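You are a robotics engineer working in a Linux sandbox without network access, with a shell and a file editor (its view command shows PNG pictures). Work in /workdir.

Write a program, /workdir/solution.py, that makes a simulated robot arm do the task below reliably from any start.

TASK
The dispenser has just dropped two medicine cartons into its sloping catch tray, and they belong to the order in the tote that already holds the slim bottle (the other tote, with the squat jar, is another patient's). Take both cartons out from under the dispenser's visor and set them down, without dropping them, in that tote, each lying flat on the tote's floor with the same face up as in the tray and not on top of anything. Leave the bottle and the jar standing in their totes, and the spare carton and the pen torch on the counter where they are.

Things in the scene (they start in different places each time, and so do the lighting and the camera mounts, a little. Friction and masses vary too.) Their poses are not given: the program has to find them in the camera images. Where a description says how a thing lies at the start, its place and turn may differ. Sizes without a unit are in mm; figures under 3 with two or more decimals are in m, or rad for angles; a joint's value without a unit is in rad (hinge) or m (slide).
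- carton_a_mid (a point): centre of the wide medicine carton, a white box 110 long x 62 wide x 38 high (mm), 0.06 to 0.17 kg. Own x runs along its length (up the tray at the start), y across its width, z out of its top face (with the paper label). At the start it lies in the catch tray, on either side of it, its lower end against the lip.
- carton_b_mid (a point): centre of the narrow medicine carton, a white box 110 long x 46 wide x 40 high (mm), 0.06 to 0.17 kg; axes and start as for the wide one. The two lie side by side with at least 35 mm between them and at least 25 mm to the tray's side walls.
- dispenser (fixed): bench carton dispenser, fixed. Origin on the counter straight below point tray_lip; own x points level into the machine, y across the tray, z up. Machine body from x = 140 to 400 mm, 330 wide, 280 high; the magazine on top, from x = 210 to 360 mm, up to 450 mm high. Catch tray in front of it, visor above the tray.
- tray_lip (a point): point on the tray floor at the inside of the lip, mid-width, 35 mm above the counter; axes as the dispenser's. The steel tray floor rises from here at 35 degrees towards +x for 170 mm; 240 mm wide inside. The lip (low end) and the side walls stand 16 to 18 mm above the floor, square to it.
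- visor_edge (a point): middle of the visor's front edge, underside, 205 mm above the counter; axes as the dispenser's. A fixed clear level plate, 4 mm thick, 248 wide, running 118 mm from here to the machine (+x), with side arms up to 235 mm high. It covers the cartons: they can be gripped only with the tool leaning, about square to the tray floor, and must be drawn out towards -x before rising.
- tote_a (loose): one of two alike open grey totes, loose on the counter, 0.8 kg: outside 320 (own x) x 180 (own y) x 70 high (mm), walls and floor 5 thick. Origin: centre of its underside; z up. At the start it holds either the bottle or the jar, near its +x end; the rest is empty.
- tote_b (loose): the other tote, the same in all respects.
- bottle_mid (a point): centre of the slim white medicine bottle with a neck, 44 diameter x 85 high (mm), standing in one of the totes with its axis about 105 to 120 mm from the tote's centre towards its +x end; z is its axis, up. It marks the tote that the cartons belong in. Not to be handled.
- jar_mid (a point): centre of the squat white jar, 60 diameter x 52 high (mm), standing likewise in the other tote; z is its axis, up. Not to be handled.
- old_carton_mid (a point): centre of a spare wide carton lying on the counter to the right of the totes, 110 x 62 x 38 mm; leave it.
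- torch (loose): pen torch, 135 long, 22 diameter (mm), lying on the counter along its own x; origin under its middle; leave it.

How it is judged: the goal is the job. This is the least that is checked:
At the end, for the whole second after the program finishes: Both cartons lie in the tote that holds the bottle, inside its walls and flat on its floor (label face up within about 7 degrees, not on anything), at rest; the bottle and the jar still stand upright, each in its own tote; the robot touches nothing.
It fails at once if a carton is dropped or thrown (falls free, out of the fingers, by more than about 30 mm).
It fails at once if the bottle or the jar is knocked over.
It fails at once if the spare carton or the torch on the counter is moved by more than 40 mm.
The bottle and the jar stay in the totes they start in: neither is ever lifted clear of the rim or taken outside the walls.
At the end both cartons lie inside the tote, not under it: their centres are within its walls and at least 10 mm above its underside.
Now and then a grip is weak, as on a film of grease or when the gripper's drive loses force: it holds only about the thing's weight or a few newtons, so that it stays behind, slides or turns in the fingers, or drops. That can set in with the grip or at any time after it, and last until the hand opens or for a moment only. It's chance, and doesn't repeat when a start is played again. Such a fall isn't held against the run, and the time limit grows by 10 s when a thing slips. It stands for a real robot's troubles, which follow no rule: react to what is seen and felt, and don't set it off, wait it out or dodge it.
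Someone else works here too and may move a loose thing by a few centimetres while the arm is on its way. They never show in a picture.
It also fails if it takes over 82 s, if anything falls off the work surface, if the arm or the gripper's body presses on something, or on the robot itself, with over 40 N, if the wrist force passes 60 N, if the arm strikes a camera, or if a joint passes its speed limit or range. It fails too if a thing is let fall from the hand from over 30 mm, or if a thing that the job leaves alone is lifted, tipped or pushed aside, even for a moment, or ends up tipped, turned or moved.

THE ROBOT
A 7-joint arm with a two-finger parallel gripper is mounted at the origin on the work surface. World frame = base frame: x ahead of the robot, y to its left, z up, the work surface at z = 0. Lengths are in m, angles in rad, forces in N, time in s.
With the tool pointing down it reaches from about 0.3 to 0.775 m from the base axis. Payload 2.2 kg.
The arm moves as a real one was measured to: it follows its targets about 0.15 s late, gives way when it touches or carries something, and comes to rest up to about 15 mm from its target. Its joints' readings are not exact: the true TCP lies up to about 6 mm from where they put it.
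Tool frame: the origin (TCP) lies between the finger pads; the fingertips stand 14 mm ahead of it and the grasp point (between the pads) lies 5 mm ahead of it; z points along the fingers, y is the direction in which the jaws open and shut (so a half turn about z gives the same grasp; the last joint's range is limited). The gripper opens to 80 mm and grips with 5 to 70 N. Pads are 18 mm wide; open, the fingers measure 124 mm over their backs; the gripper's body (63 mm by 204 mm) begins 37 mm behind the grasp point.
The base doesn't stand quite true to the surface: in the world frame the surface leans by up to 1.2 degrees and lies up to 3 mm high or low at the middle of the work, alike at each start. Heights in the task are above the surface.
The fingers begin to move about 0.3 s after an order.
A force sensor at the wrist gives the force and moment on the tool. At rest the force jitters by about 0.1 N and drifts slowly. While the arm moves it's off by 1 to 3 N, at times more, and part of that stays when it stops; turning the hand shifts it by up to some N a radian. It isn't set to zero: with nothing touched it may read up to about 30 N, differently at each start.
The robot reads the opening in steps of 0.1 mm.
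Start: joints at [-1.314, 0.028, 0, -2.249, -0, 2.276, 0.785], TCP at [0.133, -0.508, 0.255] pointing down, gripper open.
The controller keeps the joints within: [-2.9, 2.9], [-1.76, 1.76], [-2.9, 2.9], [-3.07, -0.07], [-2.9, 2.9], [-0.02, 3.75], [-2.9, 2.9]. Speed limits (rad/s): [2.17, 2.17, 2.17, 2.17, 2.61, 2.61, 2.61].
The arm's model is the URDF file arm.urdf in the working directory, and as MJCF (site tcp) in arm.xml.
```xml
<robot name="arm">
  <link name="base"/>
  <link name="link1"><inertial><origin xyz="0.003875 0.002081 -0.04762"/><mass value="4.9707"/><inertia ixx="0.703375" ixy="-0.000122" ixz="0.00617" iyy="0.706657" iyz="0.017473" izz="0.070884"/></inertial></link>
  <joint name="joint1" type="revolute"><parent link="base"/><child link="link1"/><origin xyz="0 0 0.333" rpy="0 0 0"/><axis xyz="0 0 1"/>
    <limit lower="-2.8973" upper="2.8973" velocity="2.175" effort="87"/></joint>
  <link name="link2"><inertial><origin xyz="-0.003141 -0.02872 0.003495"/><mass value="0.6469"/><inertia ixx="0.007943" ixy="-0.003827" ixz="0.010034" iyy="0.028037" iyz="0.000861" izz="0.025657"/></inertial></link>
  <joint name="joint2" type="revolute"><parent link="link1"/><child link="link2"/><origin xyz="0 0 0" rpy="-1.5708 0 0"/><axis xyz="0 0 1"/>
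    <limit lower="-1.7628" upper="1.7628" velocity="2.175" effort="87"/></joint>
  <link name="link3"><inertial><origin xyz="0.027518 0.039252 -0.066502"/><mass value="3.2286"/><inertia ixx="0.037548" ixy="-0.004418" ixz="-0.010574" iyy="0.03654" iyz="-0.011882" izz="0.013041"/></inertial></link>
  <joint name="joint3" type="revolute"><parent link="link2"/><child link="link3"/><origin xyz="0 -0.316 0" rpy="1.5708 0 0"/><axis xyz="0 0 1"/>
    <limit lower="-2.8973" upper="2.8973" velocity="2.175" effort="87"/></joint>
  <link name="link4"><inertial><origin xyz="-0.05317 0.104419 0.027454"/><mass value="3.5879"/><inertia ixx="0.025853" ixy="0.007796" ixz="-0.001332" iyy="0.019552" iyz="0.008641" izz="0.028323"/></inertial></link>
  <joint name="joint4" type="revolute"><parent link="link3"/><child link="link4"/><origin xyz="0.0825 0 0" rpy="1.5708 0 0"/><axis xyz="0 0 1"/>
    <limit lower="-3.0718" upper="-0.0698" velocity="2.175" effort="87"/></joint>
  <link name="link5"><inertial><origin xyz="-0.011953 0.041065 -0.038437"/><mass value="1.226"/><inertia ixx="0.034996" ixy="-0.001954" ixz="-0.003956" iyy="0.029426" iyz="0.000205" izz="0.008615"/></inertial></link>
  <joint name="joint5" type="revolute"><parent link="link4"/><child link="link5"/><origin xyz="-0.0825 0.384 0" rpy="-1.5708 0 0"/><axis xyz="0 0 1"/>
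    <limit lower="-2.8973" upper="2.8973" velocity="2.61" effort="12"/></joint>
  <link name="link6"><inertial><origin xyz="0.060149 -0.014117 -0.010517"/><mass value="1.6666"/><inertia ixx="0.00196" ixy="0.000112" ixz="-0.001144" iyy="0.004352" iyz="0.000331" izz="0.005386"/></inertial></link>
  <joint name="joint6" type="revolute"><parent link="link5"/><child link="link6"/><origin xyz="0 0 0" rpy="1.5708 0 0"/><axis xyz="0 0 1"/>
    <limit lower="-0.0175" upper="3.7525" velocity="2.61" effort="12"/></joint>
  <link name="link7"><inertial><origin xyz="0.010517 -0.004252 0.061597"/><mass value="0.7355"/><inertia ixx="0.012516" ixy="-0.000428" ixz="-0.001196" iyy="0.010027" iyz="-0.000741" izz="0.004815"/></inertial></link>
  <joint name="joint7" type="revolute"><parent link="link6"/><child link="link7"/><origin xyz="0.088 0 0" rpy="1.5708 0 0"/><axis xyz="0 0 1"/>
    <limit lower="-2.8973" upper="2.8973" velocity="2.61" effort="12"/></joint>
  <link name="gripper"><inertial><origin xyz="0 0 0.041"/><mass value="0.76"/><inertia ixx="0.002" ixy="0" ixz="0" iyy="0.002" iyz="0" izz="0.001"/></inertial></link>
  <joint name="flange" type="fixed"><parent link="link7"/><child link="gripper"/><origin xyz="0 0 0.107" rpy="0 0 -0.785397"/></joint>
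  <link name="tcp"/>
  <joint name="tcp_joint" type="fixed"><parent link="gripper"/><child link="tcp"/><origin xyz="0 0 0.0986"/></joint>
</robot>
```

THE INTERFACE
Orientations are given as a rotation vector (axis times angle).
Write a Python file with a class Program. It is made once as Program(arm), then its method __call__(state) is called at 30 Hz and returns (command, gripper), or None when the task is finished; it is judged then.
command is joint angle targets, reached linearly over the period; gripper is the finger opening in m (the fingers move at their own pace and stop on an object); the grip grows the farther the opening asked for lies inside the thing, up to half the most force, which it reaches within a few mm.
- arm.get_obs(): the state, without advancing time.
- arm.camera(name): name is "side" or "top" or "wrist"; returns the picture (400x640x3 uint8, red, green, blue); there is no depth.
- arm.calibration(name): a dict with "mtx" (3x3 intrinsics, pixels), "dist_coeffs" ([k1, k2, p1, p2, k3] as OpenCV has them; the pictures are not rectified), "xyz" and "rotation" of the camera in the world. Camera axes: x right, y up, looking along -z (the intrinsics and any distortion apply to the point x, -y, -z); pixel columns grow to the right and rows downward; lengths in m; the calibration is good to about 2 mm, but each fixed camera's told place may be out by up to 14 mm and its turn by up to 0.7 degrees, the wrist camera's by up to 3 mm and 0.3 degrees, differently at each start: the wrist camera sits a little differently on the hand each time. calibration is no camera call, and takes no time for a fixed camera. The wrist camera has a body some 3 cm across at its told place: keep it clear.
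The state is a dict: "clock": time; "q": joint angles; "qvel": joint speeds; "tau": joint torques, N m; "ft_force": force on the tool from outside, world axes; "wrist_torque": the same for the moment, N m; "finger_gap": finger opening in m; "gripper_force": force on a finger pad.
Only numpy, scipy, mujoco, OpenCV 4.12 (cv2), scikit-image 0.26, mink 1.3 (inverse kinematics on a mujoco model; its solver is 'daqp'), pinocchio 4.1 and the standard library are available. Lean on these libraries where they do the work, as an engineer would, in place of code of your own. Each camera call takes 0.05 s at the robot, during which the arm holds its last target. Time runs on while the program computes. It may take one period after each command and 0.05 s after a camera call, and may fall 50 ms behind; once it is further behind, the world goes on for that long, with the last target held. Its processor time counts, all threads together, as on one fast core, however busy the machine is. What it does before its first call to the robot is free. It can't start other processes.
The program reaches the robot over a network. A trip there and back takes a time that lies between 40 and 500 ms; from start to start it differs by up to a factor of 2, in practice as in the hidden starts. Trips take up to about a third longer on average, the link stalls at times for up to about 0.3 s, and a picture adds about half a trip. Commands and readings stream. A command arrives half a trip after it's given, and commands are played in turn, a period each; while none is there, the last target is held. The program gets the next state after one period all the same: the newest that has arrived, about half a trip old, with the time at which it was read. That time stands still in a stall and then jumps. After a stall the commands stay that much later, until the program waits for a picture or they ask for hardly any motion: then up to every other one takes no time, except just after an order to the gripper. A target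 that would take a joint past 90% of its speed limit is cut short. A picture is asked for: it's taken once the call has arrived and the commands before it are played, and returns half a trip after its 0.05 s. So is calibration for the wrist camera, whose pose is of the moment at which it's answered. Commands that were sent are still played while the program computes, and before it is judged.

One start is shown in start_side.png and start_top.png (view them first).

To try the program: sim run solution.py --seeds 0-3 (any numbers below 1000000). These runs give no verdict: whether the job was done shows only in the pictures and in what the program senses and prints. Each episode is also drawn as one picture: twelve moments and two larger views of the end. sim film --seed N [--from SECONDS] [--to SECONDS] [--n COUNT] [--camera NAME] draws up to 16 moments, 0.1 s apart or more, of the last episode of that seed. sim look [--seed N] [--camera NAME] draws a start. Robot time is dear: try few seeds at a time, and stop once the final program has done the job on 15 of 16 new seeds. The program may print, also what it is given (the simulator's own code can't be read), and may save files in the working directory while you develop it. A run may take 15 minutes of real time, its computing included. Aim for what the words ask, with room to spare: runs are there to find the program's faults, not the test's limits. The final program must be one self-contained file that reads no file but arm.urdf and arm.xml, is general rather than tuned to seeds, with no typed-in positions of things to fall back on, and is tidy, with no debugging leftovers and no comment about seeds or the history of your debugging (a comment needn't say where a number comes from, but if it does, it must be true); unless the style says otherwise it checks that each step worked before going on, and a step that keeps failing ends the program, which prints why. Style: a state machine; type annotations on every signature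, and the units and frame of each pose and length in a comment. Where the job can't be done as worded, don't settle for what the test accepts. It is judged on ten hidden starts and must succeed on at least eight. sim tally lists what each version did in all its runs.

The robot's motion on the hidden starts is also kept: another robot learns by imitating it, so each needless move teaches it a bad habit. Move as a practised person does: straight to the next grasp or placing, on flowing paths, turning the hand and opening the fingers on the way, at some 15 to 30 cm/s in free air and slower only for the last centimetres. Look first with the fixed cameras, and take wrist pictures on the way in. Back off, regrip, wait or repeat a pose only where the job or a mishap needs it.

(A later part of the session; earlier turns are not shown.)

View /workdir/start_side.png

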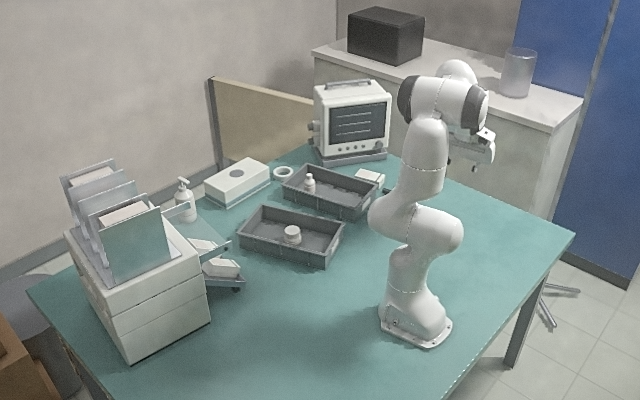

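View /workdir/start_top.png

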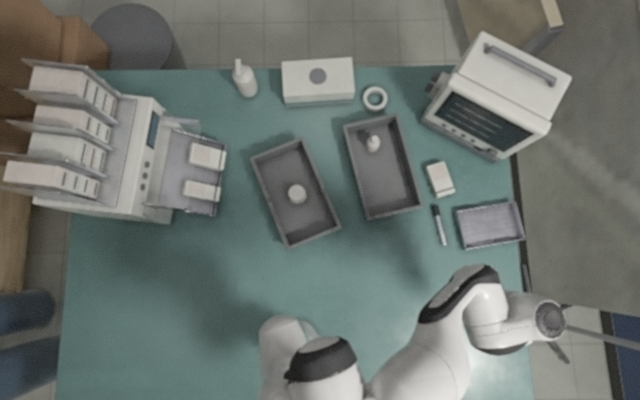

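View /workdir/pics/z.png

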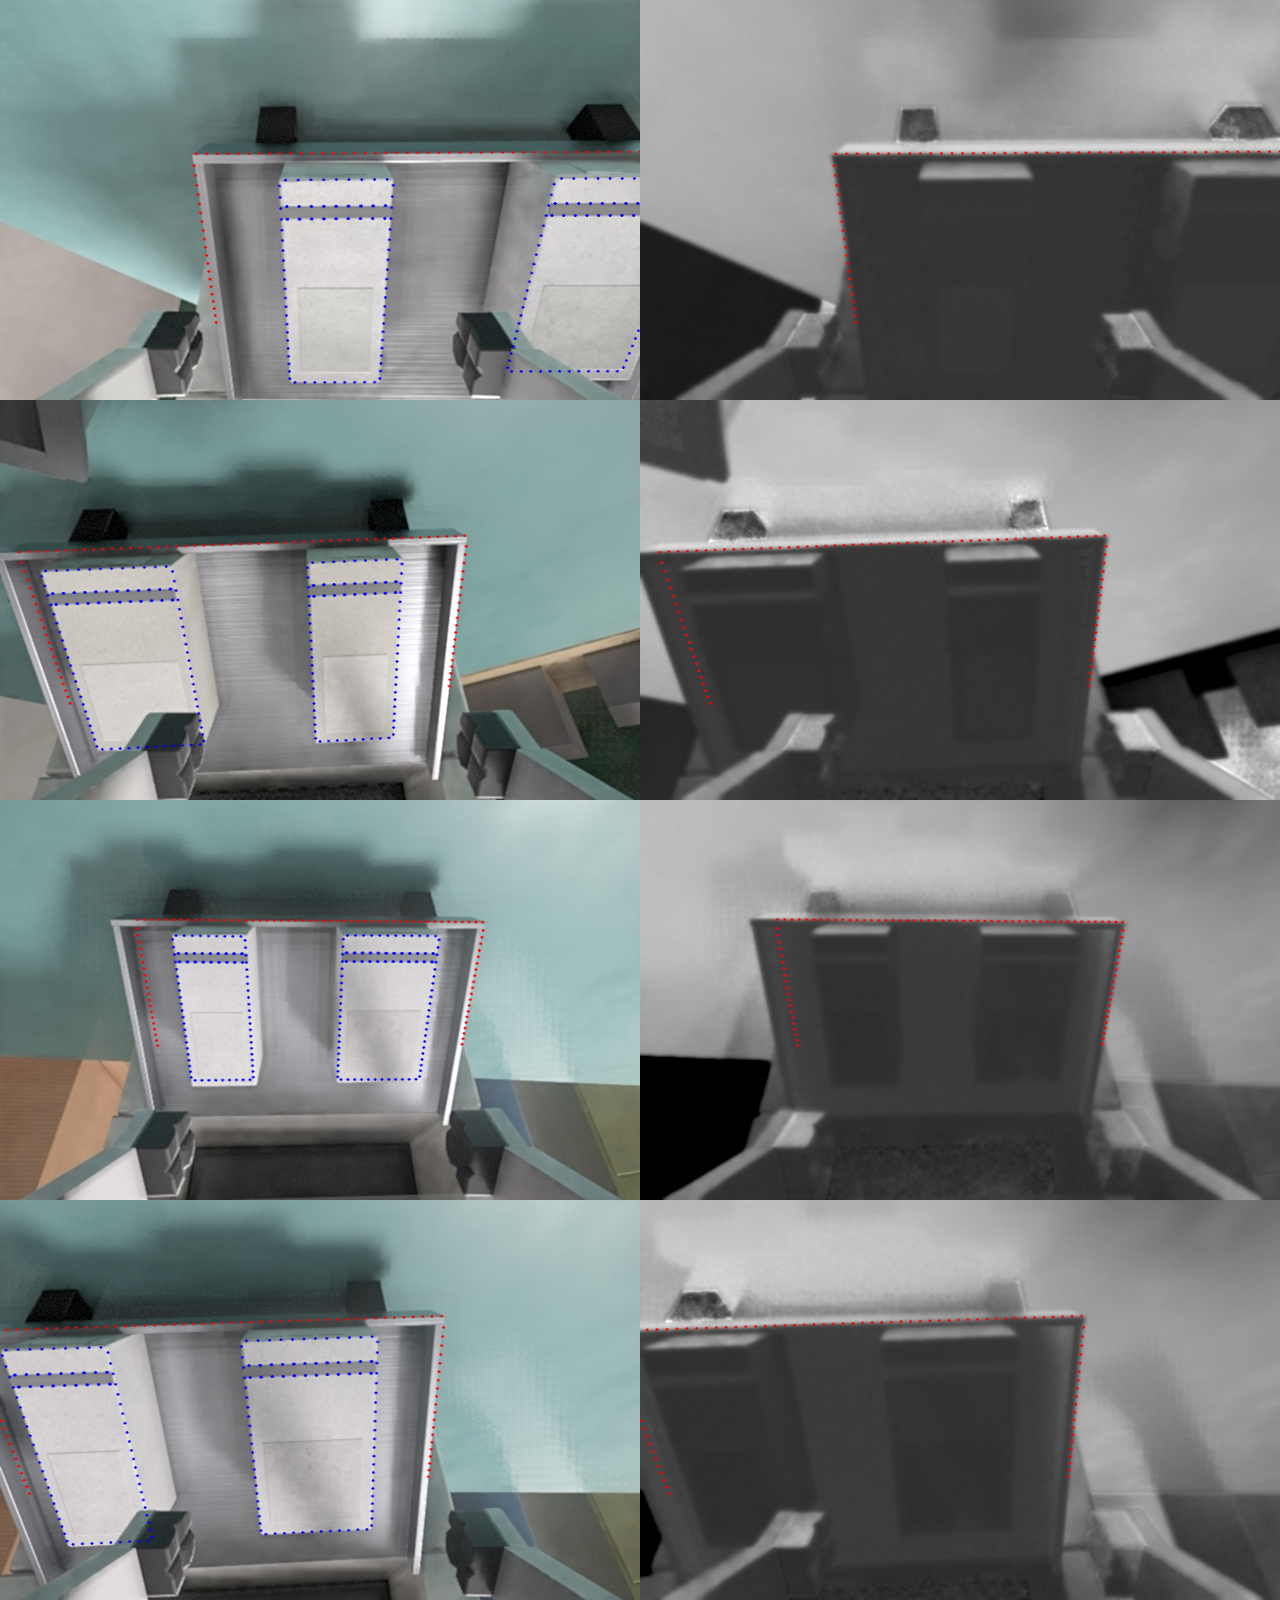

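```bash
cd /workdir; python3 - <<'E'
s=open('src/b_vision.py').read()
s=s.replace('''span(0.036, 0.004), span(0.036, 0.004), span(0.05, 0.025), span(0.004, 0.004)))
    return promising_fits(view, TRAY_EDGES, guess @ around, 3, (0.01, 0.01, 0.004, 0.006, 0.006, 0.03))[0]''','''span(0.04, 0.005), span(0.04, 0.005), span(0.06, 0.03), span(0.006, 0.006)))
    return promising_fits(view, TRAY_EDGES, guess @ around, 9, (0.01, 0.01, 0.006, 0.006, 0.006, 0.03))[0]''')
s=s.replace("(blur + 3, 4, 3, 2)","(blur + 3, blur + 1, 3, 2)")
s=s.replace("(0.004, 0.004, 0.002, 0.006, 0.006, 0.05), 5)","(0.004, 0.004, 0.003, 0.006, 0.006, 0.05), 5)")
open('src/b_vision.py','w').write(s)
E
cat > src/c_plan.py <<'E'
# ---------------------------------------------------------------------------------------------
# Choosing places in the tote
#
# A spot is a row (x, y, yaw, offset): a carton's centre (m) and heading (rad) in the tote's
# frame, and where the fingers hold it along its own x (m).
# ---------------------------------------------------------------------------------------------

SOFTNESS = 0.004  # m: a spot's cost falls by 1/e for each such step of clearance
WRIST_RANGE = 2.6  # rad, for the last joint
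RELEASE_GAP = 0.003  # m that each finger opens at the least


class Surroundings(NamedTuple):
    tote: Array  # pose
    bottle: Array  # m, x and y in the tote's frame
    laid: Sequence[tuple[Array, Array]]  # spot and size of each carton that is in the tote
    elbow_room: Array  # m from each map cell to the nearest thing that isn't a tote; negative inside one
    wrist: float  # rad: the last joint's angle from which the hand should turn little


def along_spot(spots: Array, x: Array | float, y: float = 0.0) -> Array:
    """Points x, y (m) of each carton's frame, as x, y, yaw in the tote's."""
    c, s = np.cos(spots[..., 2]), np.sin(spots[..., 2])
    return np.stack([spots[..., 0] + x * c - y * s, spots[..., 1] + x * s + y * c, spots[..., 2]], -1)


def seen_from(boxes: Array, points: Array) -> tuple[Array, Array]:
    """How far (m) points lie from the boxes' centres, along and across each box."""
    dx, dy = points[..., 0] - boxes[..., 0], points[..., 1] - boxes[..., 1]
    c, s = np.cos(boxes[..., 2]), np.sin(boxes[..., 2])
    return np.abs(dx * c + dy * s), np.abs(dy * c - dx * s)


def gap_to_point(boxes: Array, half: Sequence[float], point: Array) -> Array:
    along, across = seen_from(boxes, point)
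    return np.hypot(np.maximum(along - half[0], 0), np.maximum(across - half[1], 0))


def gaps_to_walls(boxes: Array, half: Sequence[float]) -> list[Array]:
    c, s = np.abs(np.cos(boxes[..., 2])), np.abs(np.sin(boxes[..., 2]))
    return [TOTE_INSIDE[0] - np.abs(boxes[..., 0]) - half[0] * c - half[1] * s,
            TOTE_INSIDE[1] - np.abs(boxes[..., 1]) - half[0] * s - half[1] * c]


def gap_between(a: Array, half_a: Sequence[float], b: Array, half_b: Sequence[float]) -> Array:
    c, s = np.abs(np.cos(a[..., 2] - b[..., 2])), np.abs(np.sin(a[..., 2] - b[..., 2]))
    gaps = []
    for box, own, other, half in ((a, half_a, b, half_b), (b, half_b, a, half_a)):
        along, across = seen_from(box, other)
        gaps += [along - own[0] - half[0] * c - half[1] * s, across - own[1] - half[0] * s - half[1] * c]
    return np.max(gaps, 0)


def gaps_to_carton(spots: Array, size: Array, other: Array, other_size: Array) -> list[Array]:
    """Clearances (m) of a carton, and of the fingers that let go of it, from one laid earlier."""
    fingers = (FINGER_HALF_WIDTH, size[1] / 2 + FINGERTIP_THICKNESS + RELEASE_GAP)
    return [gap_between(spots, size / 2, other, other_size / 2),
            gap_between(along_spot(spots, spots[..., 3]), fingers, other, other_size / 2) + RELEASE_GAP]


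def clearances(spots: Array, size: Array, around: Surroundings) -> list[Array]:
    """Clearances (m) of the carton, the fingers and the gripper's body. Those from the bottle are
    counted 2 mm short, as it must not even be brushed."""
    hand = along_spot(spots, spots[..., 3])
    fingers = (FINGER_HALF_WIDTH, size[1] / 2 + FINGER_THICKNESS)
    gaps = gaps_to_walls(spots, size / 2) + gaps_to_walls(hand, fingers)
    gaps += [gap_to_point(spots, size / 2, around.bottle) - BOTTLE_RADIUS - 0.002,
             gap_to_point(hand, fingers, around.bottle) - BOTTLE_RADIUS - 0.002,
             gap_to_point(hand, HAND_HALF, around.bottle) - CAP_RADIUS - 0.002]
    for other, other_size in around.laid:
        gaps += gaps_to_carton(spots, size, other, other_size)
    return gaps


def crowding(gaps: Sequence[Array]) -> Array:
    return sum(np.exp(np.minimum(-gap / SOFTNESS, 20)) for gap in gaps)


def wrist_angle(position: Array, tool_yaw: Array | float) -> Array:
    """The last joint's angle (rad) with the tool straight down at a position (m, world)."""
    return wrap(np.pi / 4 + np.arctan2(position[..., 1], position[..., 0]) - tool_yaw)


def spot_costs(spots: Array, size: Array, around: Surroundings) -> Array:
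    def in_world(x: float, y: float) -> Array:
        return along_spot(spots, spots[:, 3] + x, y)[:, :2] @ around.tote[:2, :2].T + around.tote[:2, 3]

    cost = crowding(clearances(spots, size, around))
    # The camera and the ends of the gripper's body may reach out of the tote, towards other things.
    for x, y in ((-CAMERA_REACH - CAMERA_RADIUS, 0), *product(span(HAND_HALF[0], 0.06), (-HAND_HALF[1], HAND_HALF[1]))):
        cells = (in_world(x, y) - (MAP_X[0], MAP_Y[0])) / MAP_CELL
        room = map_coordinates(around.elbow_room, cells.T, order=1, mode="nearest")
        cost += 0.1 * np.clip(1 - room / 0.02, 0, 2) ** 2
    position = in_world(0, 0)
    wrist = wrist_angle(position, yaw_of(around.tote) + spots[:, 2] + np.pi)
    radius = np.linalg.norm(position, axis=1)
    cost += 100 * ((np.abs(wrist) > WRIST_RANGE) | (radius > REACH - 0.03) | (radius < 0.31))
    return cost + 0.02 * np.abs(wrist - around.wrist) + 0.02 * np.abs(np.sin(2 * spots[:, 2]))


def best_spots(size: Array, offsets: Sequence[float], around: Surroundings) -> tuple[Array, Array]:
    """A varied choice of good spots for one carton, and their costs."""
    spots = np.stack(grid(span(0.125, 0.005), span(0.052, 0.004), np.radians(np.arange(0, 360, 10)), offsets), 1)
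    spots = spots[np.min(gaps_to_walls(spots, size / 2), 0) > 0]
    spots = spots[np.min(clearances(spots, size, around), 0) > -0.002]
    costs = spot_costs(spots, size, around) + 0.08 * (spots[:, 3] != offsets[0])
    order = np.argsort(costs)
    kinds = np.floor(np.c_[spots[:, 0] / 0.01, spots[:, 1] / 0.02, (spots[:, 2] + 0.01) % np.pi / 0.17]) @ (1, 1e2, 1e4)
    keep = order[np.unique(kinds[order], return_index=True)[1]]
    keep = keep[np.argsort(costs[keep])[:350]]
    return spots[keep], costs[keep]


def choose_spot(size: Array, offsets: Sequence[float], next_size: Array | None,
                around: Surroundings) -> tuple[Array, float] | None:
    """The best spot for a carton that also leaves a good one for the next, and its least
    clearance (m). None if there is no room."""
    sizes = [size] if next_size is None else [size, next_size]
    choices = [best_spots(s, o, around) for s, o in zip(sizes, (offsets, GRIP_OFFSETS))]
    if any(len(costs) == 0 for _, costs in choices):
        return None
    if next_size is None:
        plan = choices[0][0][:1]
    else:
        (first, first_costs), (second, second_costs) = choices
        pairs = first_costs[:, None] + second_costs + crowding(
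            gaps_to_carton(second[None], next_size, first[:, None], size))
        i, j = np.unravel_index(pairs.argmin(), pairs.shape)
        plan = np.array([first[i], second[j]])
    random = np.random.default_rng(0)
    for scale in (1.0, 0.7, 0.5, 0.3, 0.2):  # polish between the grid's points
        plans = plan + scale * random.normal(size=(300, *plan.shape)) * (0.002, 0.002, 0.04, 0)
        plans[0] = plan
        costs = sum(spot_costs(plans[:, k], s, around) for k, s in enumerate(sizes))
        if next_size is not None:
            costs += crowding(gaps_to_carton(plans[:, 1], next_size, plans[:, 0], size))
        plan = plans[costs.argmin()]
    return plan[0], float(np.min(clearances(plan[0], size, around)))


E
cat > dev/t_plan.py <<'E'
from lib import *
import time
room=np.full(MAP_POINTS.shape[:2],1.)
for ty in (0,1.9):
 for by in (0,10,25,50):
  r=[];tt=0
  for bx in range(-120,125,15):
    A=Surroundings(level_pose(.5,0,ty),np.array([bx,by])/1000,[],room,2.6);t0=time.process_time()
    s,c=choose_spot(WIDE_SIZE,GRIP_OFFSETS,NARROW_SIZE,A);tt=max(tt,time.process_time()-t0)
    s2,c2=choose_spot(NARROW_SIZE,GRIP_OFFSETS,None,A._replace(laid=[(s,WIDE_SIZE)]))
    r.append('%2d/%2d%s'%(c*1000,c2*1000,'*'*int(s[3]!=0)+'+'*int(s2[3]!=0)))
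  print(by,*r,round(tt,2))
E
export OMP_NUM_THREADS=1; python3 dev/t_plan.py; sed -i '/if g.support<.9/,$d' dev/t_w.py; python3 dev/t_w.py | grep tray
```

```text
0 19/19 17/18 15/16 14/14* 11/11*  8/ 8*  7/ 8*+ 17/13+ 10/15 17/13+ 24/ 8+  9/10*+ 11/11* 14/13* 15/16 18/18 20/20 0.11
10 22/21 18/18 18/19* 15/15* 11/13*  9/ 9* 25/10+ 17/14+ 10/17 17/14+ 24/10+  9/ 9* 12/12* 14/16* 15/15 17/17 19/20 0.11
25 23/22 20/19 17/17 17/18* 14/15* 10/10* 24/14+ 19/17+ 17/19* 17/15 24/14+ 10/11+ 14/14* 17/18* 20/21* 19/18 20/20 0.11
50 22/28 27/21 23/19 20/17 15/15 14/16+ 22/16 21/19 18/24 23/18 24/16 24/16+ 15/15 19/17 20/23 23/25 29/26 0.12
0 19/19 15/17 15/16 10/12 11/11*  8/ 8* 24/ 8+ 17/13+ 10/13 17/13+ 25/ 8+  9/ 7* 11/11* 14/14* 15/16 16/21 19/18 0.12
10 19/19 13/14 13/18 11/16+ 11/13*  9/ 9* 23/ 9+ 17/14+ 10/17 17/14+ 24/10+  8/10+ 12/12* 15/15* 15/15 19/20 19/18 0.12
25 19/19 18/15 16/14 16/18* 14/15* 10/10* 25/13+ 17/13 15/16 17/13 24/14+ 10/11+ 14/14* 17/18* 16/16 19/18 20/19 0.11
50 20/21 24/23 19/20 20/16 15/15 31/16+ 26/16 22/20 17/23 22/20 26/16 31/13 15/15 17/16 20/20 25/22 21/21 0.12
 tray [579.3 260.5   5.4  67.   -0.    0. ] 0.97 0.05
 tray [579.5 260.9   5.1  67.3   0.    0.2] 0.94 0.04
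 tray [584.3 264.4   1.   67.    0.   -0. ] 0.89 0.05
 tray [446.3 342.    7.5  51.4  -0.2   0.1] 1.0 0.04
 tray [446.7 343.5   7.2  51.3  -0.4  -0.1] 0.98 0.05
 tray [447.6 342.7   6.   51.3  -0.   -0. ] 0.95 0.04
 tray [489.5 381.2   8.1  99.3  -0.2   0.1] 0.99 0.04
 tray [488.  383.2   6.1  99.5  -0.1   0.2] 0.94 0.04
 tray [490.5 383.2   6.   99.2  -0.    0.1] 0.97 0.04
 tray [489.5 381.1   8.   99.2  -0.2   0. ] 1.0 0.04
 tray [490.  380.    8.3  99.3  -0.2   0.1] 0.96 0.04
 tray [489.  382.    7.7  99.2  -0.2   0. ] 0.93 0.05
 tray [580.1 259.4   5.3  67.1  -0.    0.1] 1.0 0.04
 tray [579.7 260.1   5.   67.1   0.    0.1] 0.94 0.04
 tray [579.1 261.4   5.8  67.3  -0.2   0.1] 0.92 0.04
 tray [522.3 295.    7.1  79.3  -0.2  -0.1] 0.97 0.04
 tray [522.1 296.1   6.8  79.2  -0.3  -0.1] 0.93 0.04
 tray [522.5 295.3   6.5  79.3  -0.2  -0. ] 1.0 0.04
 tray [453.3 251.6   5.9  41.9  -0.2   0.1] 1.0 0.04
 tray [454.6 253.1   5.1  42.   -0.4   0. ] 1.0 0.04
 tray [453.8 251.2   6.   41.9  -0.2   0.1] 1.0 0.04
```

```bash
cd /workdir; cat > src/e_prog.py <<'E'
# ---------------------------------------------------------------------------------------------
# The job
# ---------------------------------------------------------------------------------------------

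GOOD_FIT = 0.75  # support from which a thing counts as found
BUMP_FORCE, TOUCH_FORCE, PRESS_FORCE = 10.0, 4.0, 14.0  # N
FIRM_GRIP = 15.0  # N on a pad
MAX_TRIES = 4
FLAT = np.radians(4)

HOVER_HEIGHT = 0.16  # m: with the TCP this high, a held carton passes over the bottle
# Where the tray is looked at from: the TCP's x and z (m) in the tray's frame, clear of the visor.
TRAY_VIEW_X, TRAY_VIEW_Z = 0.025, 0.165
INTO_TRAY = pose(rotvec=(0, np.pi, 0))  # the tool square to the tray's floor, in the tray's frame


class Step(Enum):
    SURVEY = auto()  # find the totes, the bottle and the dispenser from above
    LOOK_IN_TRAY = auto()  # go to the tray and find the cartons
    GRASP = auto()
    CARRY = auto()  # take the carton to where the wrist camera sees the tote
    LAY = auto()  # choose its place and lower it until it touches
    RELEASE = auto()
    SEARCH = auto()  # find a carton that got away
    LEAVE = auto()
    DONE = auto()


class Outcome(Enum):
    ARRIVED = auto()
    TOUCHED = auto()
    LOST_CARTON = auto()


class GiveUp(Exception):
    pass


@dataclass
class Carton:
    name: str
    size: Array  # m
    in_tray: bool = True
    pose: Array | None = None  # where it was last seen lying
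    in_hand: Array | None = None  # its pose in the tool's frame while it is held
    spot: Array | None = None  # where it lies in the tote, once it does


Doing = Generator[Array, None, Any]  # yields the joint angles (rad) wanted in each period


def upright_posture(tool: Array) -> Array:
    """Joint angles (rad) near those of a plain downward pose."""
    bearing = np.arctan2(tool[1, 3], tool[0, 3])
    return np.array([bearing, 0.2, 0, -2.2, 0, 2.4, wrist_angle(tool[:3, 3], yaw_of(tool))])


def leaning_posture(tool: Array) -> Array:
    """Joint angles (rad) near those of a pose at the tray: the forearm is rolled, as the last joint
    alone can't turn the camera away from the visor."""
    return np.array([np.arctan2(tool[1, 3], tool[0, 3]) - 0.1, 0.3, 0.1, -2.3, 1.4, 2.8, 1.9])


class Program:
    def __init__(self, arm: Any) -> None:
        self.arm = arm
        self.kinematics = Kinematics()
        self.cartons = [Carton("wide", WIDE_SIZE), Carton("narrow", NARROW_SIZE)]
        self.failures: Counter[tuple[Step, str]] = Counter()
        self.step = Step.SURVEY
        self.opening = MAX_OPENING  # m, as ordered
        self.forces: deque[Array] = deque(maxlen=18)  # N, world axes
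        self.way_out: list[Waypoint] = []  # leads clear of what the hand is in; starts the next move
        self.state: State = arm.get_obs()
        self.servo = Servo(self.kinematics, self.q)
        self.wrist_calibration: dict[str, Any] = {}
        self.mount = np.eye(4)  # the wrist camera in the tool's frame
        self.dispenser = np.eye(4)
        self.tote = np.eye(4)  # the one with the bottle
        self.other_tote = np.eye(4)
        self.bottle = np.zeros(2)  # m, x and y in the tote's frame
        self.elbow_room = np.zeros(MAP_POINTS.shape[:2])  # m, see Surroundings
        self.job = self.run()

    def __call__(self, state: State) -> Command | None:
        fresh = state["clock"] > self.state["clock"]
        self.state = state
        self.forces.append(np.asarray(state["ft_force"]))
        wanted = next(self.job, None)
        if wanted is None:
            return None
        learn = fresh and np.linalg.norm(self.push()) < TOUCH_FORCE
        return self.servo.target(wanted, self.q, self.state["qvel"], learn) - JOINT_OFFSETS, self.opening

    def run(self) -> Doing:
        steps: dict[Step, Callable[[], Doing]] = {
            Step.SURVEY: self.survey, Step.LOOK_IN_TRAY: self.look_in_tray, Step.GRASP: self.grasp,
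            Step.CARRY: self.carry, Step.LAY: self.lay, Step.RELEASE: self.release,
            Step.SEARCH: self.search, Step.LEAVE: self.leave}
        try:
            while self.step is not Step.DONE:
                self.step = yield from steps[self.step]()
        except (GiveUp, Unreachable) as reason:
            print(f"Gave up in {self.step.name} at {self.state['clock']:.1f} s: {reason}")
        else:
            print(f"Both cartons lie in the bottle's tote after {self.state['clock']:.1f} s.")

    def retry(self, reason: str, then: Step) -> Step:
        """Note that the present step failed, and go on with another unless it keeps failing."""
        key = self.step, self.carton.name
        self.failures[key] += 1
        if self.failures[key] >= MAX_TRIES:
            raise GiveUp(f"{reason} (failure {MAX_TRIES} of this step)")
        print(f"{self.state['clock']:.1f} s, {self.step.name}: {reason}")
        return then

    # -- What is known ------------------------------------------------------------------------

    @property
    def q(self) -> Array:
        return np.asarray(self.state["q"]) + JOINT_OFFSETS

    @property
    def tool(self) -> Array:
        return self.kinematics.tool(self.q)

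    @property
    def to_do(self) -> list[Carton]:
        return [carton for carton in self.cartons if carton.spot is None]

    @property
    def carton(self) -> Carton:
        """The one that is being dealt with."""
        return (self.to_do or self.cartons)[0]

    def push(self) -> Array:
        """The force (N, world axes) that has come on the tool within the last half second."""
        forces = np.array(self.forces)
        return np.median(forces[-3:], axis=0) - np.median(forces[:6], axis=0)

    def carton_lost(self) -> bool:
        return self.carton.in_hand is not None and self.state["finger_gap"] < self.carton.size[1] - 0.005

    def best_spot(self, offsets: Sequence[float], wrist: float) -> Array:
        """Where the present carton should go, given how it may be held and the last joint's angle."""
        laid = [(carton.spot, carton.size) for carton in self.cartons if carton.spot is not None]
        around = Surroundings(self.tote, self.bottle, laid, self.elbow_room, wrist)
        next_size = self.to_do[1].size if len(self.to_do) > 1 else None
        choice = choose_spot(self.carton.size, offsets, next_size, around)
        if choice is None or choice[1] < 0.001:
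            raise GiveUp(f"no room in the tote for the {self.carton.name} carton")
        return choice[0]

    def lying_at(self, spot: Array) -> Array:
        """The present carton's pose when it lies at a spot."""
        return self.tote @ level_pose(*spot[:3], z=TOTE_FLOOR + self.carton.size[2] / 2)

    # -- Looking ------------------------------------------------------------------------------

    def told_view(self, name: str) -> View:
        image, calibration = self.arm.camera(name), self.arm.calibration(name)
        return View(image, calibration, pose(calibration["xyz"], calibration["rotation"]) @ pose(rotvec=(np.pi, 0, 0)))

    def wrist_view(self) -> View:
        image = self.arm.camera("wrist")
        self.state = self.arm.get_obs()
        view = View(image, self.wrist_calibration, self.tool @ self.mount)
        for finger in finger_bodies(self.state["finger_gap"]):
            view.hide(transform(self.tool, finger))
        return view

    def tote_viewpoint(self, start: Array, goal: Array) -> Array:
        """The tool pose, nearest to the way from start to goal (tool poses), from which the wrist
        camera sees the bottle and the tote's rim past the held carton."""
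        view = View(np.zeros((400, 640, 3), np.uint8), self.wrist_calibration, self.mount)  # in the tool's frame
        half = self.carton.size / 2
        for body in [*finger_bodies(2 * half[1]), transform(self.carton.in_hand, box_corners(-half, half))]:
            view.hide(body)
        x, y, z = grid(span(0.2, 0.025), span(0.2, 0.025), (0.19, 0.23, 0.27))
        tools = pose(np.c_[x, y, z - goal[2, 3]]) @ goal
        totes = inv(tools) @ self.tote
        rim = view.sees(view.project(transform(totes, TOTE_EDGES.point)))
        sides = np.abs(TOTE_EDGES.along[:, 0]) > 0.5
        bottle = box_corners((*self.bottle - 0.03, 0.04), (*self.bottle + 0.03, TOTE_FLOOR + BOTTLE_HEIGHT))
        unseen = (1 - view.sees(view.project(transform(totes, bottle))).mean(1)
                  + np.maximum(1 - rim[:, sides].mean(1) / 0.3, 0) + 2 * np.maximum(1 - rim[:, ~sides].mean(1) / 0.25, 0))
        points = tools[:, :3, 3]
        way = np.linalg.norm(points - start[:3, 3], axis=1) + 1.2 * np.linalg.norm(points - goal[:3, 3], axis=1)
        beside = transform(inv(self.dispenser), points)
        radius = np.linalg.norm(points[:, :2], axis=1)
        barred = ((beside[:, 0] > -0.11) & (np.abs(beside[:, 1]) < 0.3) | (radius < 0.34) | (radius > 0.68)
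                  | (np.abs(wrist_angle(points, yaw_of(goal)) - wrist_angle(goal[:3, 3], yaw_of(goal))) > 1)
                  | (np.abs(wrist_angle(points, yaw_of(goal))) > WRIST_RANGE + 0.1))
        return tools[(way + 0.5 * unseen + 10 * barred).argmin()]

    # -- Moving -------------------------------------------------------------------------------

    def move(self, *waypoints: Waypoint, limit: Callable[[], float] = lambda: BUMP_FORCE) -> Doing:
        """Go by way of the waypoints and come to rest. Stop early if the hand meets more than
        limit() N, or loses its carton. Returns the Outcome."""
        path = self.kinematics.path(self.servo.wanted[-1], [*self.way_out, *waypoints])
        self.way_out = []
        self.forces = deque([self.forces[-1]], maxlen=self.forces.maxlen)
        for tick in range(len(path) + 20):
            if np.linalg.norm(self.push()) > limit():
                self.servo.stop_at(self.q)
                return Outcome.TOUCHED
            if self.carton_lost():
                for at in tick - 1 + np.cumsum(np.linspace(1, 0, 10)):  # brake along the path
                    yield np.array([np.interp(at, np.arange(len(path)), column) for column in path.T])
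                return Outcome.LOST_CARTON
            if tick >= len(path) and np.abs(self.state["qvel"]).max() < 0.025:
                break
            yield path[min(tick, len(path) - 1)]
        return Outcome.ARRIVED

    def work_fingers(self, opening: float) -> Doing:
        """Order an opening (m), and wait until the fingers have moved and stopped."""
        self.opening, start, gaps = opening, self.state["finger_gap"], {}
        for _ in range(60):
            yield self.servo.wanted[-1]
            gaps[self.state["clock"]] = self.state["finger_gap"]
            recent = list(gaps.values())[-3:]
            if len(recent) == 3 and np.ptp(recent) < 0.0003 and abs(recent[-1] - start) > 0.002:
                return

    def back_off(self, distance: float) -> None:
        """Begin the next move by retreating along the fingers by distance (m)."""
        self.way_out = [Waypoint(self.kinematics.tool(self.servo.wanted[-1]) @ pose((0, 0, -distance)), NEAR_SPEED)]

    def rise(self) -> None:
        """Begin the next move by going straight up, clear of the totes and the bottle."""
        here = self.kinematics.tool(self.servo.wanted[-1])
        self.way_out = [Waypoint(raised(here, max(HOVER_HEIGHT - here[2, 3], 0.0)), 0.16)]

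    # -- The steps ----------------------------------------------------------------------------

    def survey(self) -> Doing:
        yield self.servo.wanted[-1]
        wrist = self.told_view("wrist")
        self.wrist_calibration = {"mtx": wrist.matrix, "dist_coeffs": wrist.distortion}
        hand = find_hand(wrist, self.kinematics.tool(self.state["q"]), self.state["finger_gap"])
        if hand.support < GOOD_FIT:
            return self.retry("the wrist camera doesn't show the fingers", Step.SURVEY)
        self.mount = inv(hand.pose) @ wrist.camera

        top = self.told_view("top")
        counter = counter_map(top)
        totes = find_totes(top, counter)
        for tote in totes:
            counter[under_tote(tote.pose, 0.012)] = 1
        dispenser = find_dispenser(top, counter)
        if min(fit.support for fit in (*totes, dispenser)) < 0.65:
            return self.retry("can't find both totes and the dispenser", Step.SURVEY)
        bottles, jars = ([find_vessel(top, tote.pose, shape, 2) for tote in totes] for shape in (BOTTLE_SHAPE, JAR_SHAPE))
        lead = bottles[0][1] + jars[1][1] - bottles[1][1] - jars[0][1]
        if abs(lead) < 0.04:
            return self.retry("can't tell the bottle from the jar", Step.SURVEY)
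        ours = 0 if lead > 0 else 1
        self.dispenser, self.tote, self.other_tote = dispenser.pose, totes[ours].pose, totes[1 - ours].pose
        self.bottle = (inv(self.tote) @ bottles[ours][0].pose)[:2, 3]
        bare = cv2.medianBlur(counter, 5) > 0.3
        self.elbow_room = MAP_CELL * (distance_transform_edt(bare) - distance_transform_edt(~bare))
        return Step.LOOK_IN_TRAY

    def look_in_tray(self) -> Doing:
        carton, tray = self.carton, self.dispenser @ TRAY
        across = 0.0 if carton.pose is None else 0.6 * (inv(tray) @ carton.pose)[1, 3]
        across += 0.02 * self.failures[self.step, carton.name]  # another angle, if one showed nothing
        viewpoint = tray @ pose((TRAY_VIEW_X, across, TRAY_VIEW_Z)) @ INTO_TRAY
        self.opening = min(carton.size[1] + 0.02, MAX_OPENING) if not self.way_out else self.opening
        if (yield from self.move(Waypoint(viewpoint, FREE_SPEED, leaning_posture(viewpoint)))) is not Outcome.ARRIVED:
            self.back_off(0.04)
            return self.retry("bumped into something", Step.LOOK_IN_TRAY)
        view = self.wrist_view()
        if carton.pose is None:
            dispenser = find_tray(view, self.dispenser)
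            if dispenser.support < GOOD_FIT:
                return self.retry("can't see the tray", Step.LOOK_IN_TRAY)
            self.dispenser = dispenser.pose
        waiting = [other for other in self.to_do if other.in_tray]
        fits = find_cartons_in_tray(view, self.dispenser, [other.size for other in waiting])
        if fits[0].support < GOOD_FIT:
            return self.retry(f"can't see the {carton.name} carton in the tray", Step.LOOK_IN_TRAY)
        for other, fit in zip(waiting, fits):
            other.pose = fit.pose
        return Step.GRASP

    def grasp(self) -> Doing:
        carton = self.carton
        grip = tool_on_carton(carton.size, self.best_spot(GRIP_OFFSETS, WRIST_RANGE)[3])
        tool = carton.pose @ grip
        self.opening = min(carton.size[1] + 0.02, MAX_OPENING)
        outcome = yield from self.move(Waypoint(tool @ pose((0, 0, -0.04)), 0.2), Waypoint(tool, 0.08))
        if outcome is not Outcome.ARRIVED:
            self.back_off(0.04)
            return self.retry(f"a finger met something at the {carton.name} carton", Step.LOOK_IN_TRAY)
        yield from self.work_fingers(carton.size[1] - 0.03)
        if abs(self.state["finger_gap"] - carton.size[1]) > 0.004:
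            yield from self.work_fingers(MAX_OPENING)
            self.back_off(0.04)
            return self.retry(f"missed the {carton.name} carton", Step.LOOK_IN_TRAY)
        carton.in_hand = inv(grip)
        # Up over the lip, then out from under the visor. The tool's x points down the tray.
        self.way_out = [Waypoint(tool @ pose((-0.002, 0, -0.055)), NEAR_SPEED),
                        Waypoint(tool @ pose((0.045, 0, -0.14)), 0.22)]
        return Step.CARRY

    def carry(self) -> Doing:
        carton = self.carton
        offset = inv(carton.in_hand)[0, 3]
        goal = self.lying_at(self.best_spot([offset], WRIST_RANGE)) @ tool_on_carton(carton.size, offset)
        viewpoint = self.tote_viewpoint(self.way_out[-1].tool if self.way_out else self.tool, goal)
        outcome = yield from self.move(Waypoint(viewpoint, FREE_SPEED, upright_posture(viewpoint)))
        if outcome is Outcome.LOST_CARTON:
            return self.retry(f"the {carton.name} carton slipped out", Step.SEARCH)
        if outcome is Outcome.TOUCHED:
            raise GiveUp("bumped into something while carrying")
        return Step.LAY

    def lay(self) -> Doing:
        carton, half = self.carton, self.carton.size / 2
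        view = self.wrist_view()
        held = find_held_carton(view, self.tool, carton.size, carton.in_hand)
        if held.support < 0.6:
            return self.retry(f"can't see the {carton.name} carton in the hand", Step.CARRY)
        carton.in_hand = inv(self.tool) @ held.pose
        view.hide(transform(held.pose, box_corners(-half, half)))
        tote = find_tote(view, self.tote, 8)
        if tote.support < 0.6:
            return self.retry("can't see the tote", Step.CARRY)
        self.tote = tote.pose
        bottle, clarity = find_vessel(view, self.tote, BOTTLE_SHAPE, 5, self.bottle)
        self.note("lay", held=p6(carton.in_hand), hs=held.support, tote=p6(self.tote), ts=tote.support, was=self.bottle*1000, bottle=p6(inv(self.tote) @ bottle.pose)[:2], bs=bottle.support, cl=clarity)
        if bottle.support > 0.5 and clarity > 0.06:
            self.bottle = (inv(self.tote) @ bottle.pose)[:2, 3]

        spot = self.best_spot([inv(carton.in_hand)[0, 3]], self.q[6])
        tool = self.lying_at(spot) @ inv(carton.in_hand)
        self.goal = tool
        outcome = yield from self.move(
            Waypoint(raised(tool, HOVER_HEIGHT - tool[2, 3]), 0.2, upright_posture(tool)),
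            Waypoint(raised(tool, 0.012), 0.10), Waypoint(raised(tool, -0.008), TOUCH_SPEED),
            limit=lambda: TOUCH_FORCE if self.tool[2, 3] < tool[2, 3] + 0.015 else 0.7 * BUMP_FORCE)
        self.note("touch", out=outcome, spot=spot*[1000,1000,57.3,1000], err=p6(inv(tool) @ self.tool), push=self.push())
        if outcome is Outcome.LOST_CARTON:
            return self.retry(f"the {carton.name} carton slipped out", Step.SEARCH)
        if self.tool[2, 3] > tool[2, 3] + 0.008:
            self.rise()
            return self.retry(f"the {carton.name} carton met something on its way down", Step.CARRY)
        return Step.RELEASE

    def release(self) -> Doing:
        carton = self.carton
        expected, carton.in_hand = carton.in_hand, None
        yield from self.work_fingers(carton.size[1] + 2 * RELEASE_GAP + 0.002)
        fit = find_held_carton(self.wrist_view(), self.tool, carton.size, expected)
        lying = inv(self.tote) @ fit.pose
        self.note("release", lying=p6(lying), s=fit.support, gap=self.state["finger_gap"])
        self.rise()
        carton.in_tray, carton.pose = False, fit.pose
        if fit.support < 0.6 or tilt_of(lying) > FLAT or lying[2, 3] > TOTE_FLOOR + carton.size[2] / 2 + 0.008:
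            return self.retry(f"the {carton.name} carton doesn't lie flat", Step.SEARCH)
        carton.spot = np.array([*lying[:2, 3], yaw_of(lying), 0])
        return Step.LOOK_IN_TRAY if self.to_do else Step.LEAVE

    def search(self) -> Doing:
        self.carton.in_hand = None
        self.rise()
        yield from self.move()
        self.wrist_view(); self.told_view("top"); self.told_view("side")
        raise GiveUp("lost")

    def leave(self) -> Doing:
        yield from self.move()
        return Step.DONE

    def note(self, *a, **k): pass
E
sed -i 's/FREE_SPEED, NEAR_SPEED, TOUCH_SPEED = 0.28, 0.12, 0.035/FREE_SPEED, NEAR_SPEED, TOUCH_SPEED = 0.28, 0.12, 0.028/' src/d_motion.py
cat > dev/rec.py <<'E'
import sys,time,pickle,os; sys.path.insert(0,'/workdir')
import numpy as np, solution as S
from scipy.spatial.transform import Rotation as R
np.set_printoptions(precision=1,suppress=True,linewidth=200)
def p6(T): return np.r_[T[:3,3]*1000,np.degrees(R.from_matrix(T[:3,:3]).as_euler('ZYX'))].round(1)
S.p6=p6
class Arm:
    def __init__(s,a,f): s.a=a;s.f=f;s.p=None
    def get_obs(s): return s.a.get_obs()
    def calibration(s,n):
        c=s.a.calibration(n);pickle.dump(('cal',n,c),s.f);return c
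    def camera(s,n):
        im=s.a.camera(n);p=s.p
        pickle.dump(('pic',n,im,s.a.get_obs(),p.step.name,dict(mount=p.mount,tote=p.tote,other=p.other_tote,bottle=p.bottle,disp=p.dispenser,cal=p.wrist_calibration,cartons=[vars(c) for c in p.cartons])),s.f);s.f.flush();return im
class Program(S.Program):
    def __init__(s,arm):
        n='/workdir/data/run_%d.pkl'%time.time_ns();print(os.path.basename(n));s.f=open(n,'wb');a=Arm(arm,s.f);a.p=s;super().__init__(a);s.last=None;s.tl=[]
    def note(s,name,**k): print('  ',name,round(s.state['clock'],1),*[f'{a}={round(b,2) if isinstance(b,float) else b}' for a,b in k.items()])
    def __call__(s,st):
        r=super().__call__(st)
        if s.step!=s.last:s.last=s.step;s.tl.append('%s@%.1f'%(s.step.name[:4],st['clock']))
        pickle.dump(('st',st,s.step.name,s.servo.wanted[-1],r),s.f);s.f.flush()
        if r is None:print(*s.tl)
        return r
E
cat > dev/t_path.py <<'E'
from lib import *
import time
K=Kinematics();rng=np.random.default_rng(0);bad=0;rows=[]
for i in range(150):
    D=level_pose(rng.uniform(.4,.62),rng.uniform(.18,.41),np.radians(rng.uniform(32,105)));tray=D@TRAY
    q=np.array([-1.314,.028,0,-2.249,0,2.276,.785]);y=rng.uniform(-.07,.07)
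    v=tray@pose((TRAY_VIEW_X,0,TRAY_VIEW_Z))@INTO_TRAY;g=tray@pose((rng.choice([.037,.055]),y,.039))@INTO_TRAY
    while 1:
        p=np.array([rng.uniform(.33,.72),rng.uniform(-.35,.15),.044]);b=transform(inv(D),p)
        if b[0]<-.11 and .34<np.hypot(*p[:2])<.72:break
    w=rng.uniform(-.5,2.6) if i%4 else rng.uniform(-2.6,0);L=level_pose(p[0],p[1],np.pi/4+np.arctan2(p[1],p[0])-w,.044)@pose(rotvec=(np.pi,0,0))
    try:
        r=[]
        for W in [[Waypoint(v,.28,leaning_posture(v))],[Waypoint(g@pose((0,0,-.04)),.2),Waypoint(g,.08)],[Waypoint(g@pose((-.002,0,-.055)),.12),Waypoint(g@pose((.045,0,-.14)),.22),Waypoint(raised(L,.15),.28,upright_posture(L))],[Waypoint(L,.1)],[Waypoint(raised(L,.116),.16),Waypoint(v,.28,leaning_posture(v))]]:
            t0=time.process_time();P=K.path(q,W);t0=time.process_time()-t0;q=P[-1];T=np.array([K.tool(x) for x in P])
            hb=np.vstack([np.stack(grid(span(.0315,.03),span(.102,.02),(-.032,-.1)),1),np.stack(grid(span(.045,.02),span(.045,.02),(-.1,-.16)),1)*[.8,.8,1],[[.095,0,-.079],[0,.062,-.03],[0,-.062,-.03]]]);H=transform(inv(D)@T,hb)
            dv=np.linalg.norm(np.maximum(np.maximum([.022,-.128,.205]-H,H-[.14,.128,.235]),0),axis=-1).min()
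            r+=[len(P)/30,np.degrees(np.arccos(-T[:,2,2]).max()),abs(np.diff(P,2,axis=0)).max()*900,dv*1000,t0*1000]
        rows.append(r)
    except Unreachable as e: print(p6(D),len(r)//5,e,w)
rows=np.array(rows);print('dur tilt acc visor ms');[print(f(rows,0).reshape(-1,5).round(1),'\n') for f in(np.min,np.median,np.max)]
E
OMP_NUM_THREADS=1 python3 dev/t_path.py
```

```text
dur tilt acc visor ms
[[ 3.2 35.   1.4 80.6  2.8]
 [ 1.4 35.   1.1 27.4  0.9]
 [ 2.  35.   1.6 27.4  1.7]
 [ 2.   0.   0.6 49.1  0.7]
 [ 1.8 35.   1.6 26.   1.4]] 

[[  3.9  35.    1.8  88.7   4.4]
 [  1.5  35.1   2.   44.3   1.1]
 [  3.1  35.    4.3  44.3   2.9]
 [  2.    0.    0.9 289.3   0.8]
 [  2.9  35.    4.5  88.7   2.6]] 

[[ 11.5  47.6   4.2  88.8   7.5]
 [  2.5  36.2   4.4  44.3   2.1]
 [ 25.7  44.3   6.8  44.3   5.7]
 [  2.    0.    1.4 656.6   1.4]
 [  5.4  41.2   4.8  88.7   5.5]]
```

```bash
cd /workdir; python3 - <<'E'
s=open('src/d_motion.py').read()
a=s.index("    def solve(self");b=s.index("    def leg(")
s=s[:a]+'''    def approach(self, tool: Array, near: Array, damping: float, rounds: int) -> Array:
        """Joint angles that come close to a tool pose; damping keeps them close to near."""
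        self.arm.update(near)
        self.task.set_target(mink.SE3.from_matrix(tool))
        for _ in range(rounds):
            step = mink.solve_ik(self.arm, [self.task], 1.0, "daqp", damping=damping, limits=self.limits)
            self.arm.integrate_inplace(step / max(1.0, np.abs(step).max() / 0.3), 1.0)
        return self.arm.q.copy()

    def solve(self, tool: Array, near: Array) -> Array:
        q = self.approach(tool, self.approach(tool, near, 5e-3, 8), 1e-4, 15)
        if np.abs(self.task.compute_error(self.arm) * (1, 1, 1, 0.2, 0.2, 0.2)).max() > 5e-4:
            raise Unreachable(f"the arm can't put its tool at {tool[:3, 3].round(3)} m")
        return q

'''+s[b:]
s=s.replace("knots.append(self.solve(tool, near))","knots.append(self.approach(tool, near, 5e-3, 3))")
open('src/d_motion.py','w').write(s)
s=open('dev/t_path.py').read()
s=s.replace("        rows.append(r)","        rows.append(r)\n        if max(r[::5])>5.2 or max(r[1::5])>42 or r[5]>1.9:print(p6(D),w,np.array(r[::5]).round(1),np.array(r[1::5]).round(),K.solve(g,K.solve(v,leaning_posture(v))).round(2),K.solve(v,leaning_posture(v)).round(2))")
open('dev/t_path.py','w').write(s)
E
OMP_NUM_THREADS=1 python3 dev/t_path.py
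```

```text
[576.4 392.4   0.   51.4   0.    0. ] -2.5262500507048453 [4.4 1.5 5.4 2.  5.2] [35. 35. 35.  0. 35.] [ 0.67  0.73  0.03 -1.77  1.17  3.03  2.57] [ 0.61  0.34  0.04 -2.16  1.22  3.    2.5 ]
[439.  269.3   0.   36.6   0.    0. ] 2.2079201564742696 [3.7 1.5 3.9 2.  3.4] [43. 35. 40. nan nan] [ 0.83  0.42 -0.15 -2.15  2.73  3.11  1.28] [ 0.46 -0.01  0.22 -2.52  2.41  3.17  1.55]
[425.4 333.9   0.   32.5   0.    0. ] -1.489910229496293 [4.4 1.6 4.9 2.  4.4] [41. 37. 43. nan 37.] [ 1.39  0.58 -0.67 -2.18  2.21  2.96  2.1 ] [ 1.87  0.17 -1.02 -2.41  2.51  3.22  1.74]
[435.5 261.3   0.   32.9   0.    0. ] 2.41629001875817 [3.7 2.1 5.7 2.  3.8] [47. 35. 42. nan 39.] [ 1.11  0.45 -0.37 -2.15  2.78  3.11  1.41] [ 0.29 -0.01  0.33 -2.48  2.78  3.2   1.19]
dur tilt acc visor ms
[[ 3.2 35.   1.4 74.5  6.3]
 [ 1.4 35.   1.1 27.5  3.9]
 [ 2.  35.   1.6 27.5  6.2]
 [ 2.   nan  0.6 49.1  2.3]
 [ 1.8  nan  1.6 26.   4.4]] 

[[  3.9  35.    1.8  88.7   7.5]
 [  1.5  35.    2.   44.3   4.4]
 [  3.1  35.    4.2  44.3   8.1]
 [  2.    nan   0.9 289.3   2.6]
 [  2.9   nan   4.4  88.7   6.3]] 

[[  4.5  47.1   3.   88.7   9.5]
 [  2.1  36.8   4.3  44.3   5.1]
 [  5.7  42.6   6.2  44.3  11. ]
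 [  2.    nan   1.4 656.6   3.2]
 [  5.2   nan   4.8  88.7   9.1]] 

/workdir/dev/t_path.py:18: RuntimeWarning: invalid value encountered in arccos
  r+=[len(P)/30,np.degrees(np.arccos(-T[:,2,2]).max()),abs(np.diff(P,2,axis=0)).max()*900,dv*1000,t0*1000]
```

```bash
cd /workdir; sim run dev/rec.py --seeds 0-3
```

```text
seed 0: ran (18.76 s, 0.85 s of it while the program computed)
  peaks (forces smoothed over 0.04 s; joint_speed as a share of its limit): {'wrist_N': 7.56, 'joint_speed': 0.53}
  printed:
    run_1799226975362831270.pkl
       lay 10.8 held=[  -4.3   -0.3   17.6 -179.9    9.9 -179.9] hs=0.91 tote=[392.3 129.1   5.  117.8  -0.1   0.1] ts=0.84 was=[ 90.1 -33.9] bottle=[120.1   4.9] bs=0.33 cl=-0.0
       touch 12.8 out=Outcome.TOUCHED spot=[-83.   -0.1  92.6  -1.2] err=[ 2.6  0.5 -9.  -0.  -0.1  0.2] push=[-1.2 -0.5  6.1]
    12.8 s, LAY: the wide carton met something on its way down
       lay 14.5 held=[  -5.2   -0.3   14.9  180.    14.8 -179.9] hs=0.89 tote=[420.9  73.8   3.  117.5  -0.8  -0. ] ts=0.99 was=[ 90.1 -33.9] bottle=[ 86.3 -31.6] bs=0.65 cl=0.13
       touch 16.9 out=Outcome.TOUCHED spot=[-83.9  -0.3  92.5  -1.2] err=[  6.3   1.  -14.1  -0.    0.4  -0.1] push=[0.6 1.1 6.9]
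    16.9 s, LAY: the wide carton met something on its way down
    Gave up in CARRY at 17.4 s: bumped into something while carrying
    SURV@0.0 LOOK@0.0 GRAS@4.7 CARR@7.3 LAY@10.6 CARR@12.8 LAY@14.3 CARR@16.9
seed 1: stopped at 14.17 s: the program stopped with an error, or used up its computing time (14.17 s, 0.63 s of it while the program computed)
  peaks (forces smoothed over 0.04 s; joint_speed as a share of its limit): {'wrist_N': 6.66, 'joint_speed': 0.23}
  printed:
    Traceback (most recent call last):
      File "/workdir/dev/rec.py", line 20, in __call__
        r=super().__call__(st)
      File "/workdir/solution.py", line 866, in __call__
        wanted = next(self.job, None)
      File "/workdir/solution.py", line 879, in run
        self.step = yield from steps[self.step]()
                    ^^^^^^^^^^^^^^^^^^^^^^^^^^^^^
      File "/workdir/solution.py", line 1136, in release
        self.note("release", lying=p6(lying), s=fit.support, gap=self.state["finger_gap"])
        ~~~~~~~~~^^^^^^^^^^^^^^^^^^^^^^^^^^^^^^^^^^^^^^^^^^^^^^^^^^^^^^^^^^^^^^^^^^^^^^^^^
    TypeError: Program.note() got multiple values for argument 's'
    run_1799226975425225685.pkl
       lay 10.9 held=[  -0.2    0.2   19.1 -179.6    1.4  180. ] hs=0.93 tote=[ 467.5 -223.1    1.   154.8   -0.1   -0.1] ts=0.92 was=[-63.9  44. ] bottle=[-61.1  43.5] bs=0.61 cl=0.1
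       touch 13.3 out=Outcome.TOUCHED spot=[ 86.6  -0.3 270.    0.2] err=[ 0.1 -0.9  1.1 -0.   0.  -0. ] push=[-1.5  0.6  7.2]
seed 2: stopped at 12.93 s: the program stopped with an error, or used up its computing time (12.93 s, 0.58 s of it while the program computed)
  peaks (forces smoothed over 0.04 s; joint_speed as a share of its limit): {'wrist_N': 6.87, 'joint_speed': 0.54}
  printed:
    Traceback (most recent call last):
      File "/workdir/dev/rec.py", line 20, in __call__
        r=super().__call__(st)
      File "/workdir/solution.py", line 866, in __call__
        wanted = next(self.job, None)
      File "/workdir/solution.py", line 879, in run
        self.step = yield from steps[self.step]()
                    ^^^^^^^^^^^^^^^^^^^^^^^^^^^^^
      File "/workdir/solution.py", line 1136, in release
        self.note("release", lying=p6(lying), s=fit.support, gap=self.state["finger_gap"])
        ~~~~~~~~~^^^^^^^^^^^^^^^^^^^^^^^^^^^^^^^^^^^^^^^^^^^^^^^^^^^^^^^^^^^^^^^^^^^^^^^^^
    TypeError: Program.note() got multiple values for argument 's'
    run_1799226975326628864.pkl
       lay 9.8 held=[  -1.3   -0.    17.9 -179.6    3.6 -179.9] hs=0.95 tote=[489.3 -15.2   2.2  25.9   0.1   0.1] ts=0.93 was=[ 85.9 -30.9] bottle=[75.3 -1.2] bs=0.53 cl=0.02
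       touch 12.1 out=Outcome.TOUCHED spot=[-83.9  -2.3  95.8  -0.2] err=[ 0.9 -0.6 -2.1 -0.  -0.  -0.1] push=[-1.3 -0.3  6.7]
seed 3: ran (24.54 s, 1.07 s of it while the program computed)
  peaks (forces smoothed over 0.04 s; joint_speed as a share of its limit): {'wrist_N': 5.08, 'joint_speed': 0.55}
  printed:
    run_1799226975328114195.pkl
       lay 9.4 held=[ -22.2   -0.    15.7 -179.8   10.1 -180. ] hs=0.99 tote=[477.5  20.1   2.3 113.8  -0.5  -0.2] ts=0.94 was=[-78.   19.7] bottle=[-78.5  23.1] bs=0.75 cl=0.18
       touch 11.7 out=Outcome.TOUCHED spot=[  2.1  -9.   97.9 -19.1] err=[  3.3   0.4 -11.    0.    0.1   0. ] push=[-0.1 -0.4  5.9]
    11.7 s, LAY: the wide carton met something on its way down
       lay 13.6 held=[ -22.4   -0.1   15.3 -179.9   12.1 -180. ] hs=0.94 tote=[476.6  19.5   2.  113.8  -0.6  -0.1] ts=1.0 was=[-78.5  23.1] bottle=[-77.9  22.9] bs=0.72 cl=0.12
       touch 15.8 out=Outcome.TOUCHED spot=[  2.6  -7.7 100.  -18.7] err=[ 2.8  0.4 -9.9 -0.   0.  -0. ] push=[1.1 0.3 4.4]
    15.8 s, LAY: the wide carton met something on its way down
       lay 17.4 held=[ -22.6   -0.2   14.3 -179.9   14.   179.9] hs=0.96 tote=[477.   19.9   2.2 113.9  -0.5  -0.1] ts=0.96 was=[-77.9  22.9] bottle=[-78.3  23. ] bs=0.75 cl=0.17
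       touch 19.4 out=Outcome.TOUCHED spot=[  2.2  -8.6  98.9 -18.5] err=[  3.    0.4 -10.1  -0.    0.    0. ] push=[-0.3 -0.2  4.3]
    19.4 s, LAY: the wide carton met something on its way down
       lay 21.1 held=[ -23.4   -0.3   12.4 -179.9   18.   179.9] hs=0.97 tote=[477.1  19.9   2.3 113.9  -0.5  -0.2] ts=0.96 was=[-78.3  23. ] bottle=[-78.3  23. ] bs=0.76 cl=0.17
       touch 23.2 out=Outcome.TOUCHED spot=[  2.8  -8.6  99.  -18.5] err=[  4.5   0.5 -11.7  -0.1   0.    0. ] push=[0.2 0.6 4.5]
    Gave up in LAY at 23.2 s: the wide carton met something on its way down (failure 4 of this step)
    SURV@0.0 LOOK@0.0 GRAS@4.2 CARR@6.7 LAY@9.2 CARR@11.7 LAY@13.4 CARR@15.8 LAY@17.3 CARR@19.4 LAY@21.0
seed 0 drawn, picture: /workdir/pics/film_27_0.png
seed 1 drawn, picture: /workdir/pics/film_27_1.png
seed 2 drawn, picture: /workdir/pics/film_27_2.png
seed 3 drawn, picture: /workdir/pics/film_27_3.png
4 run
```

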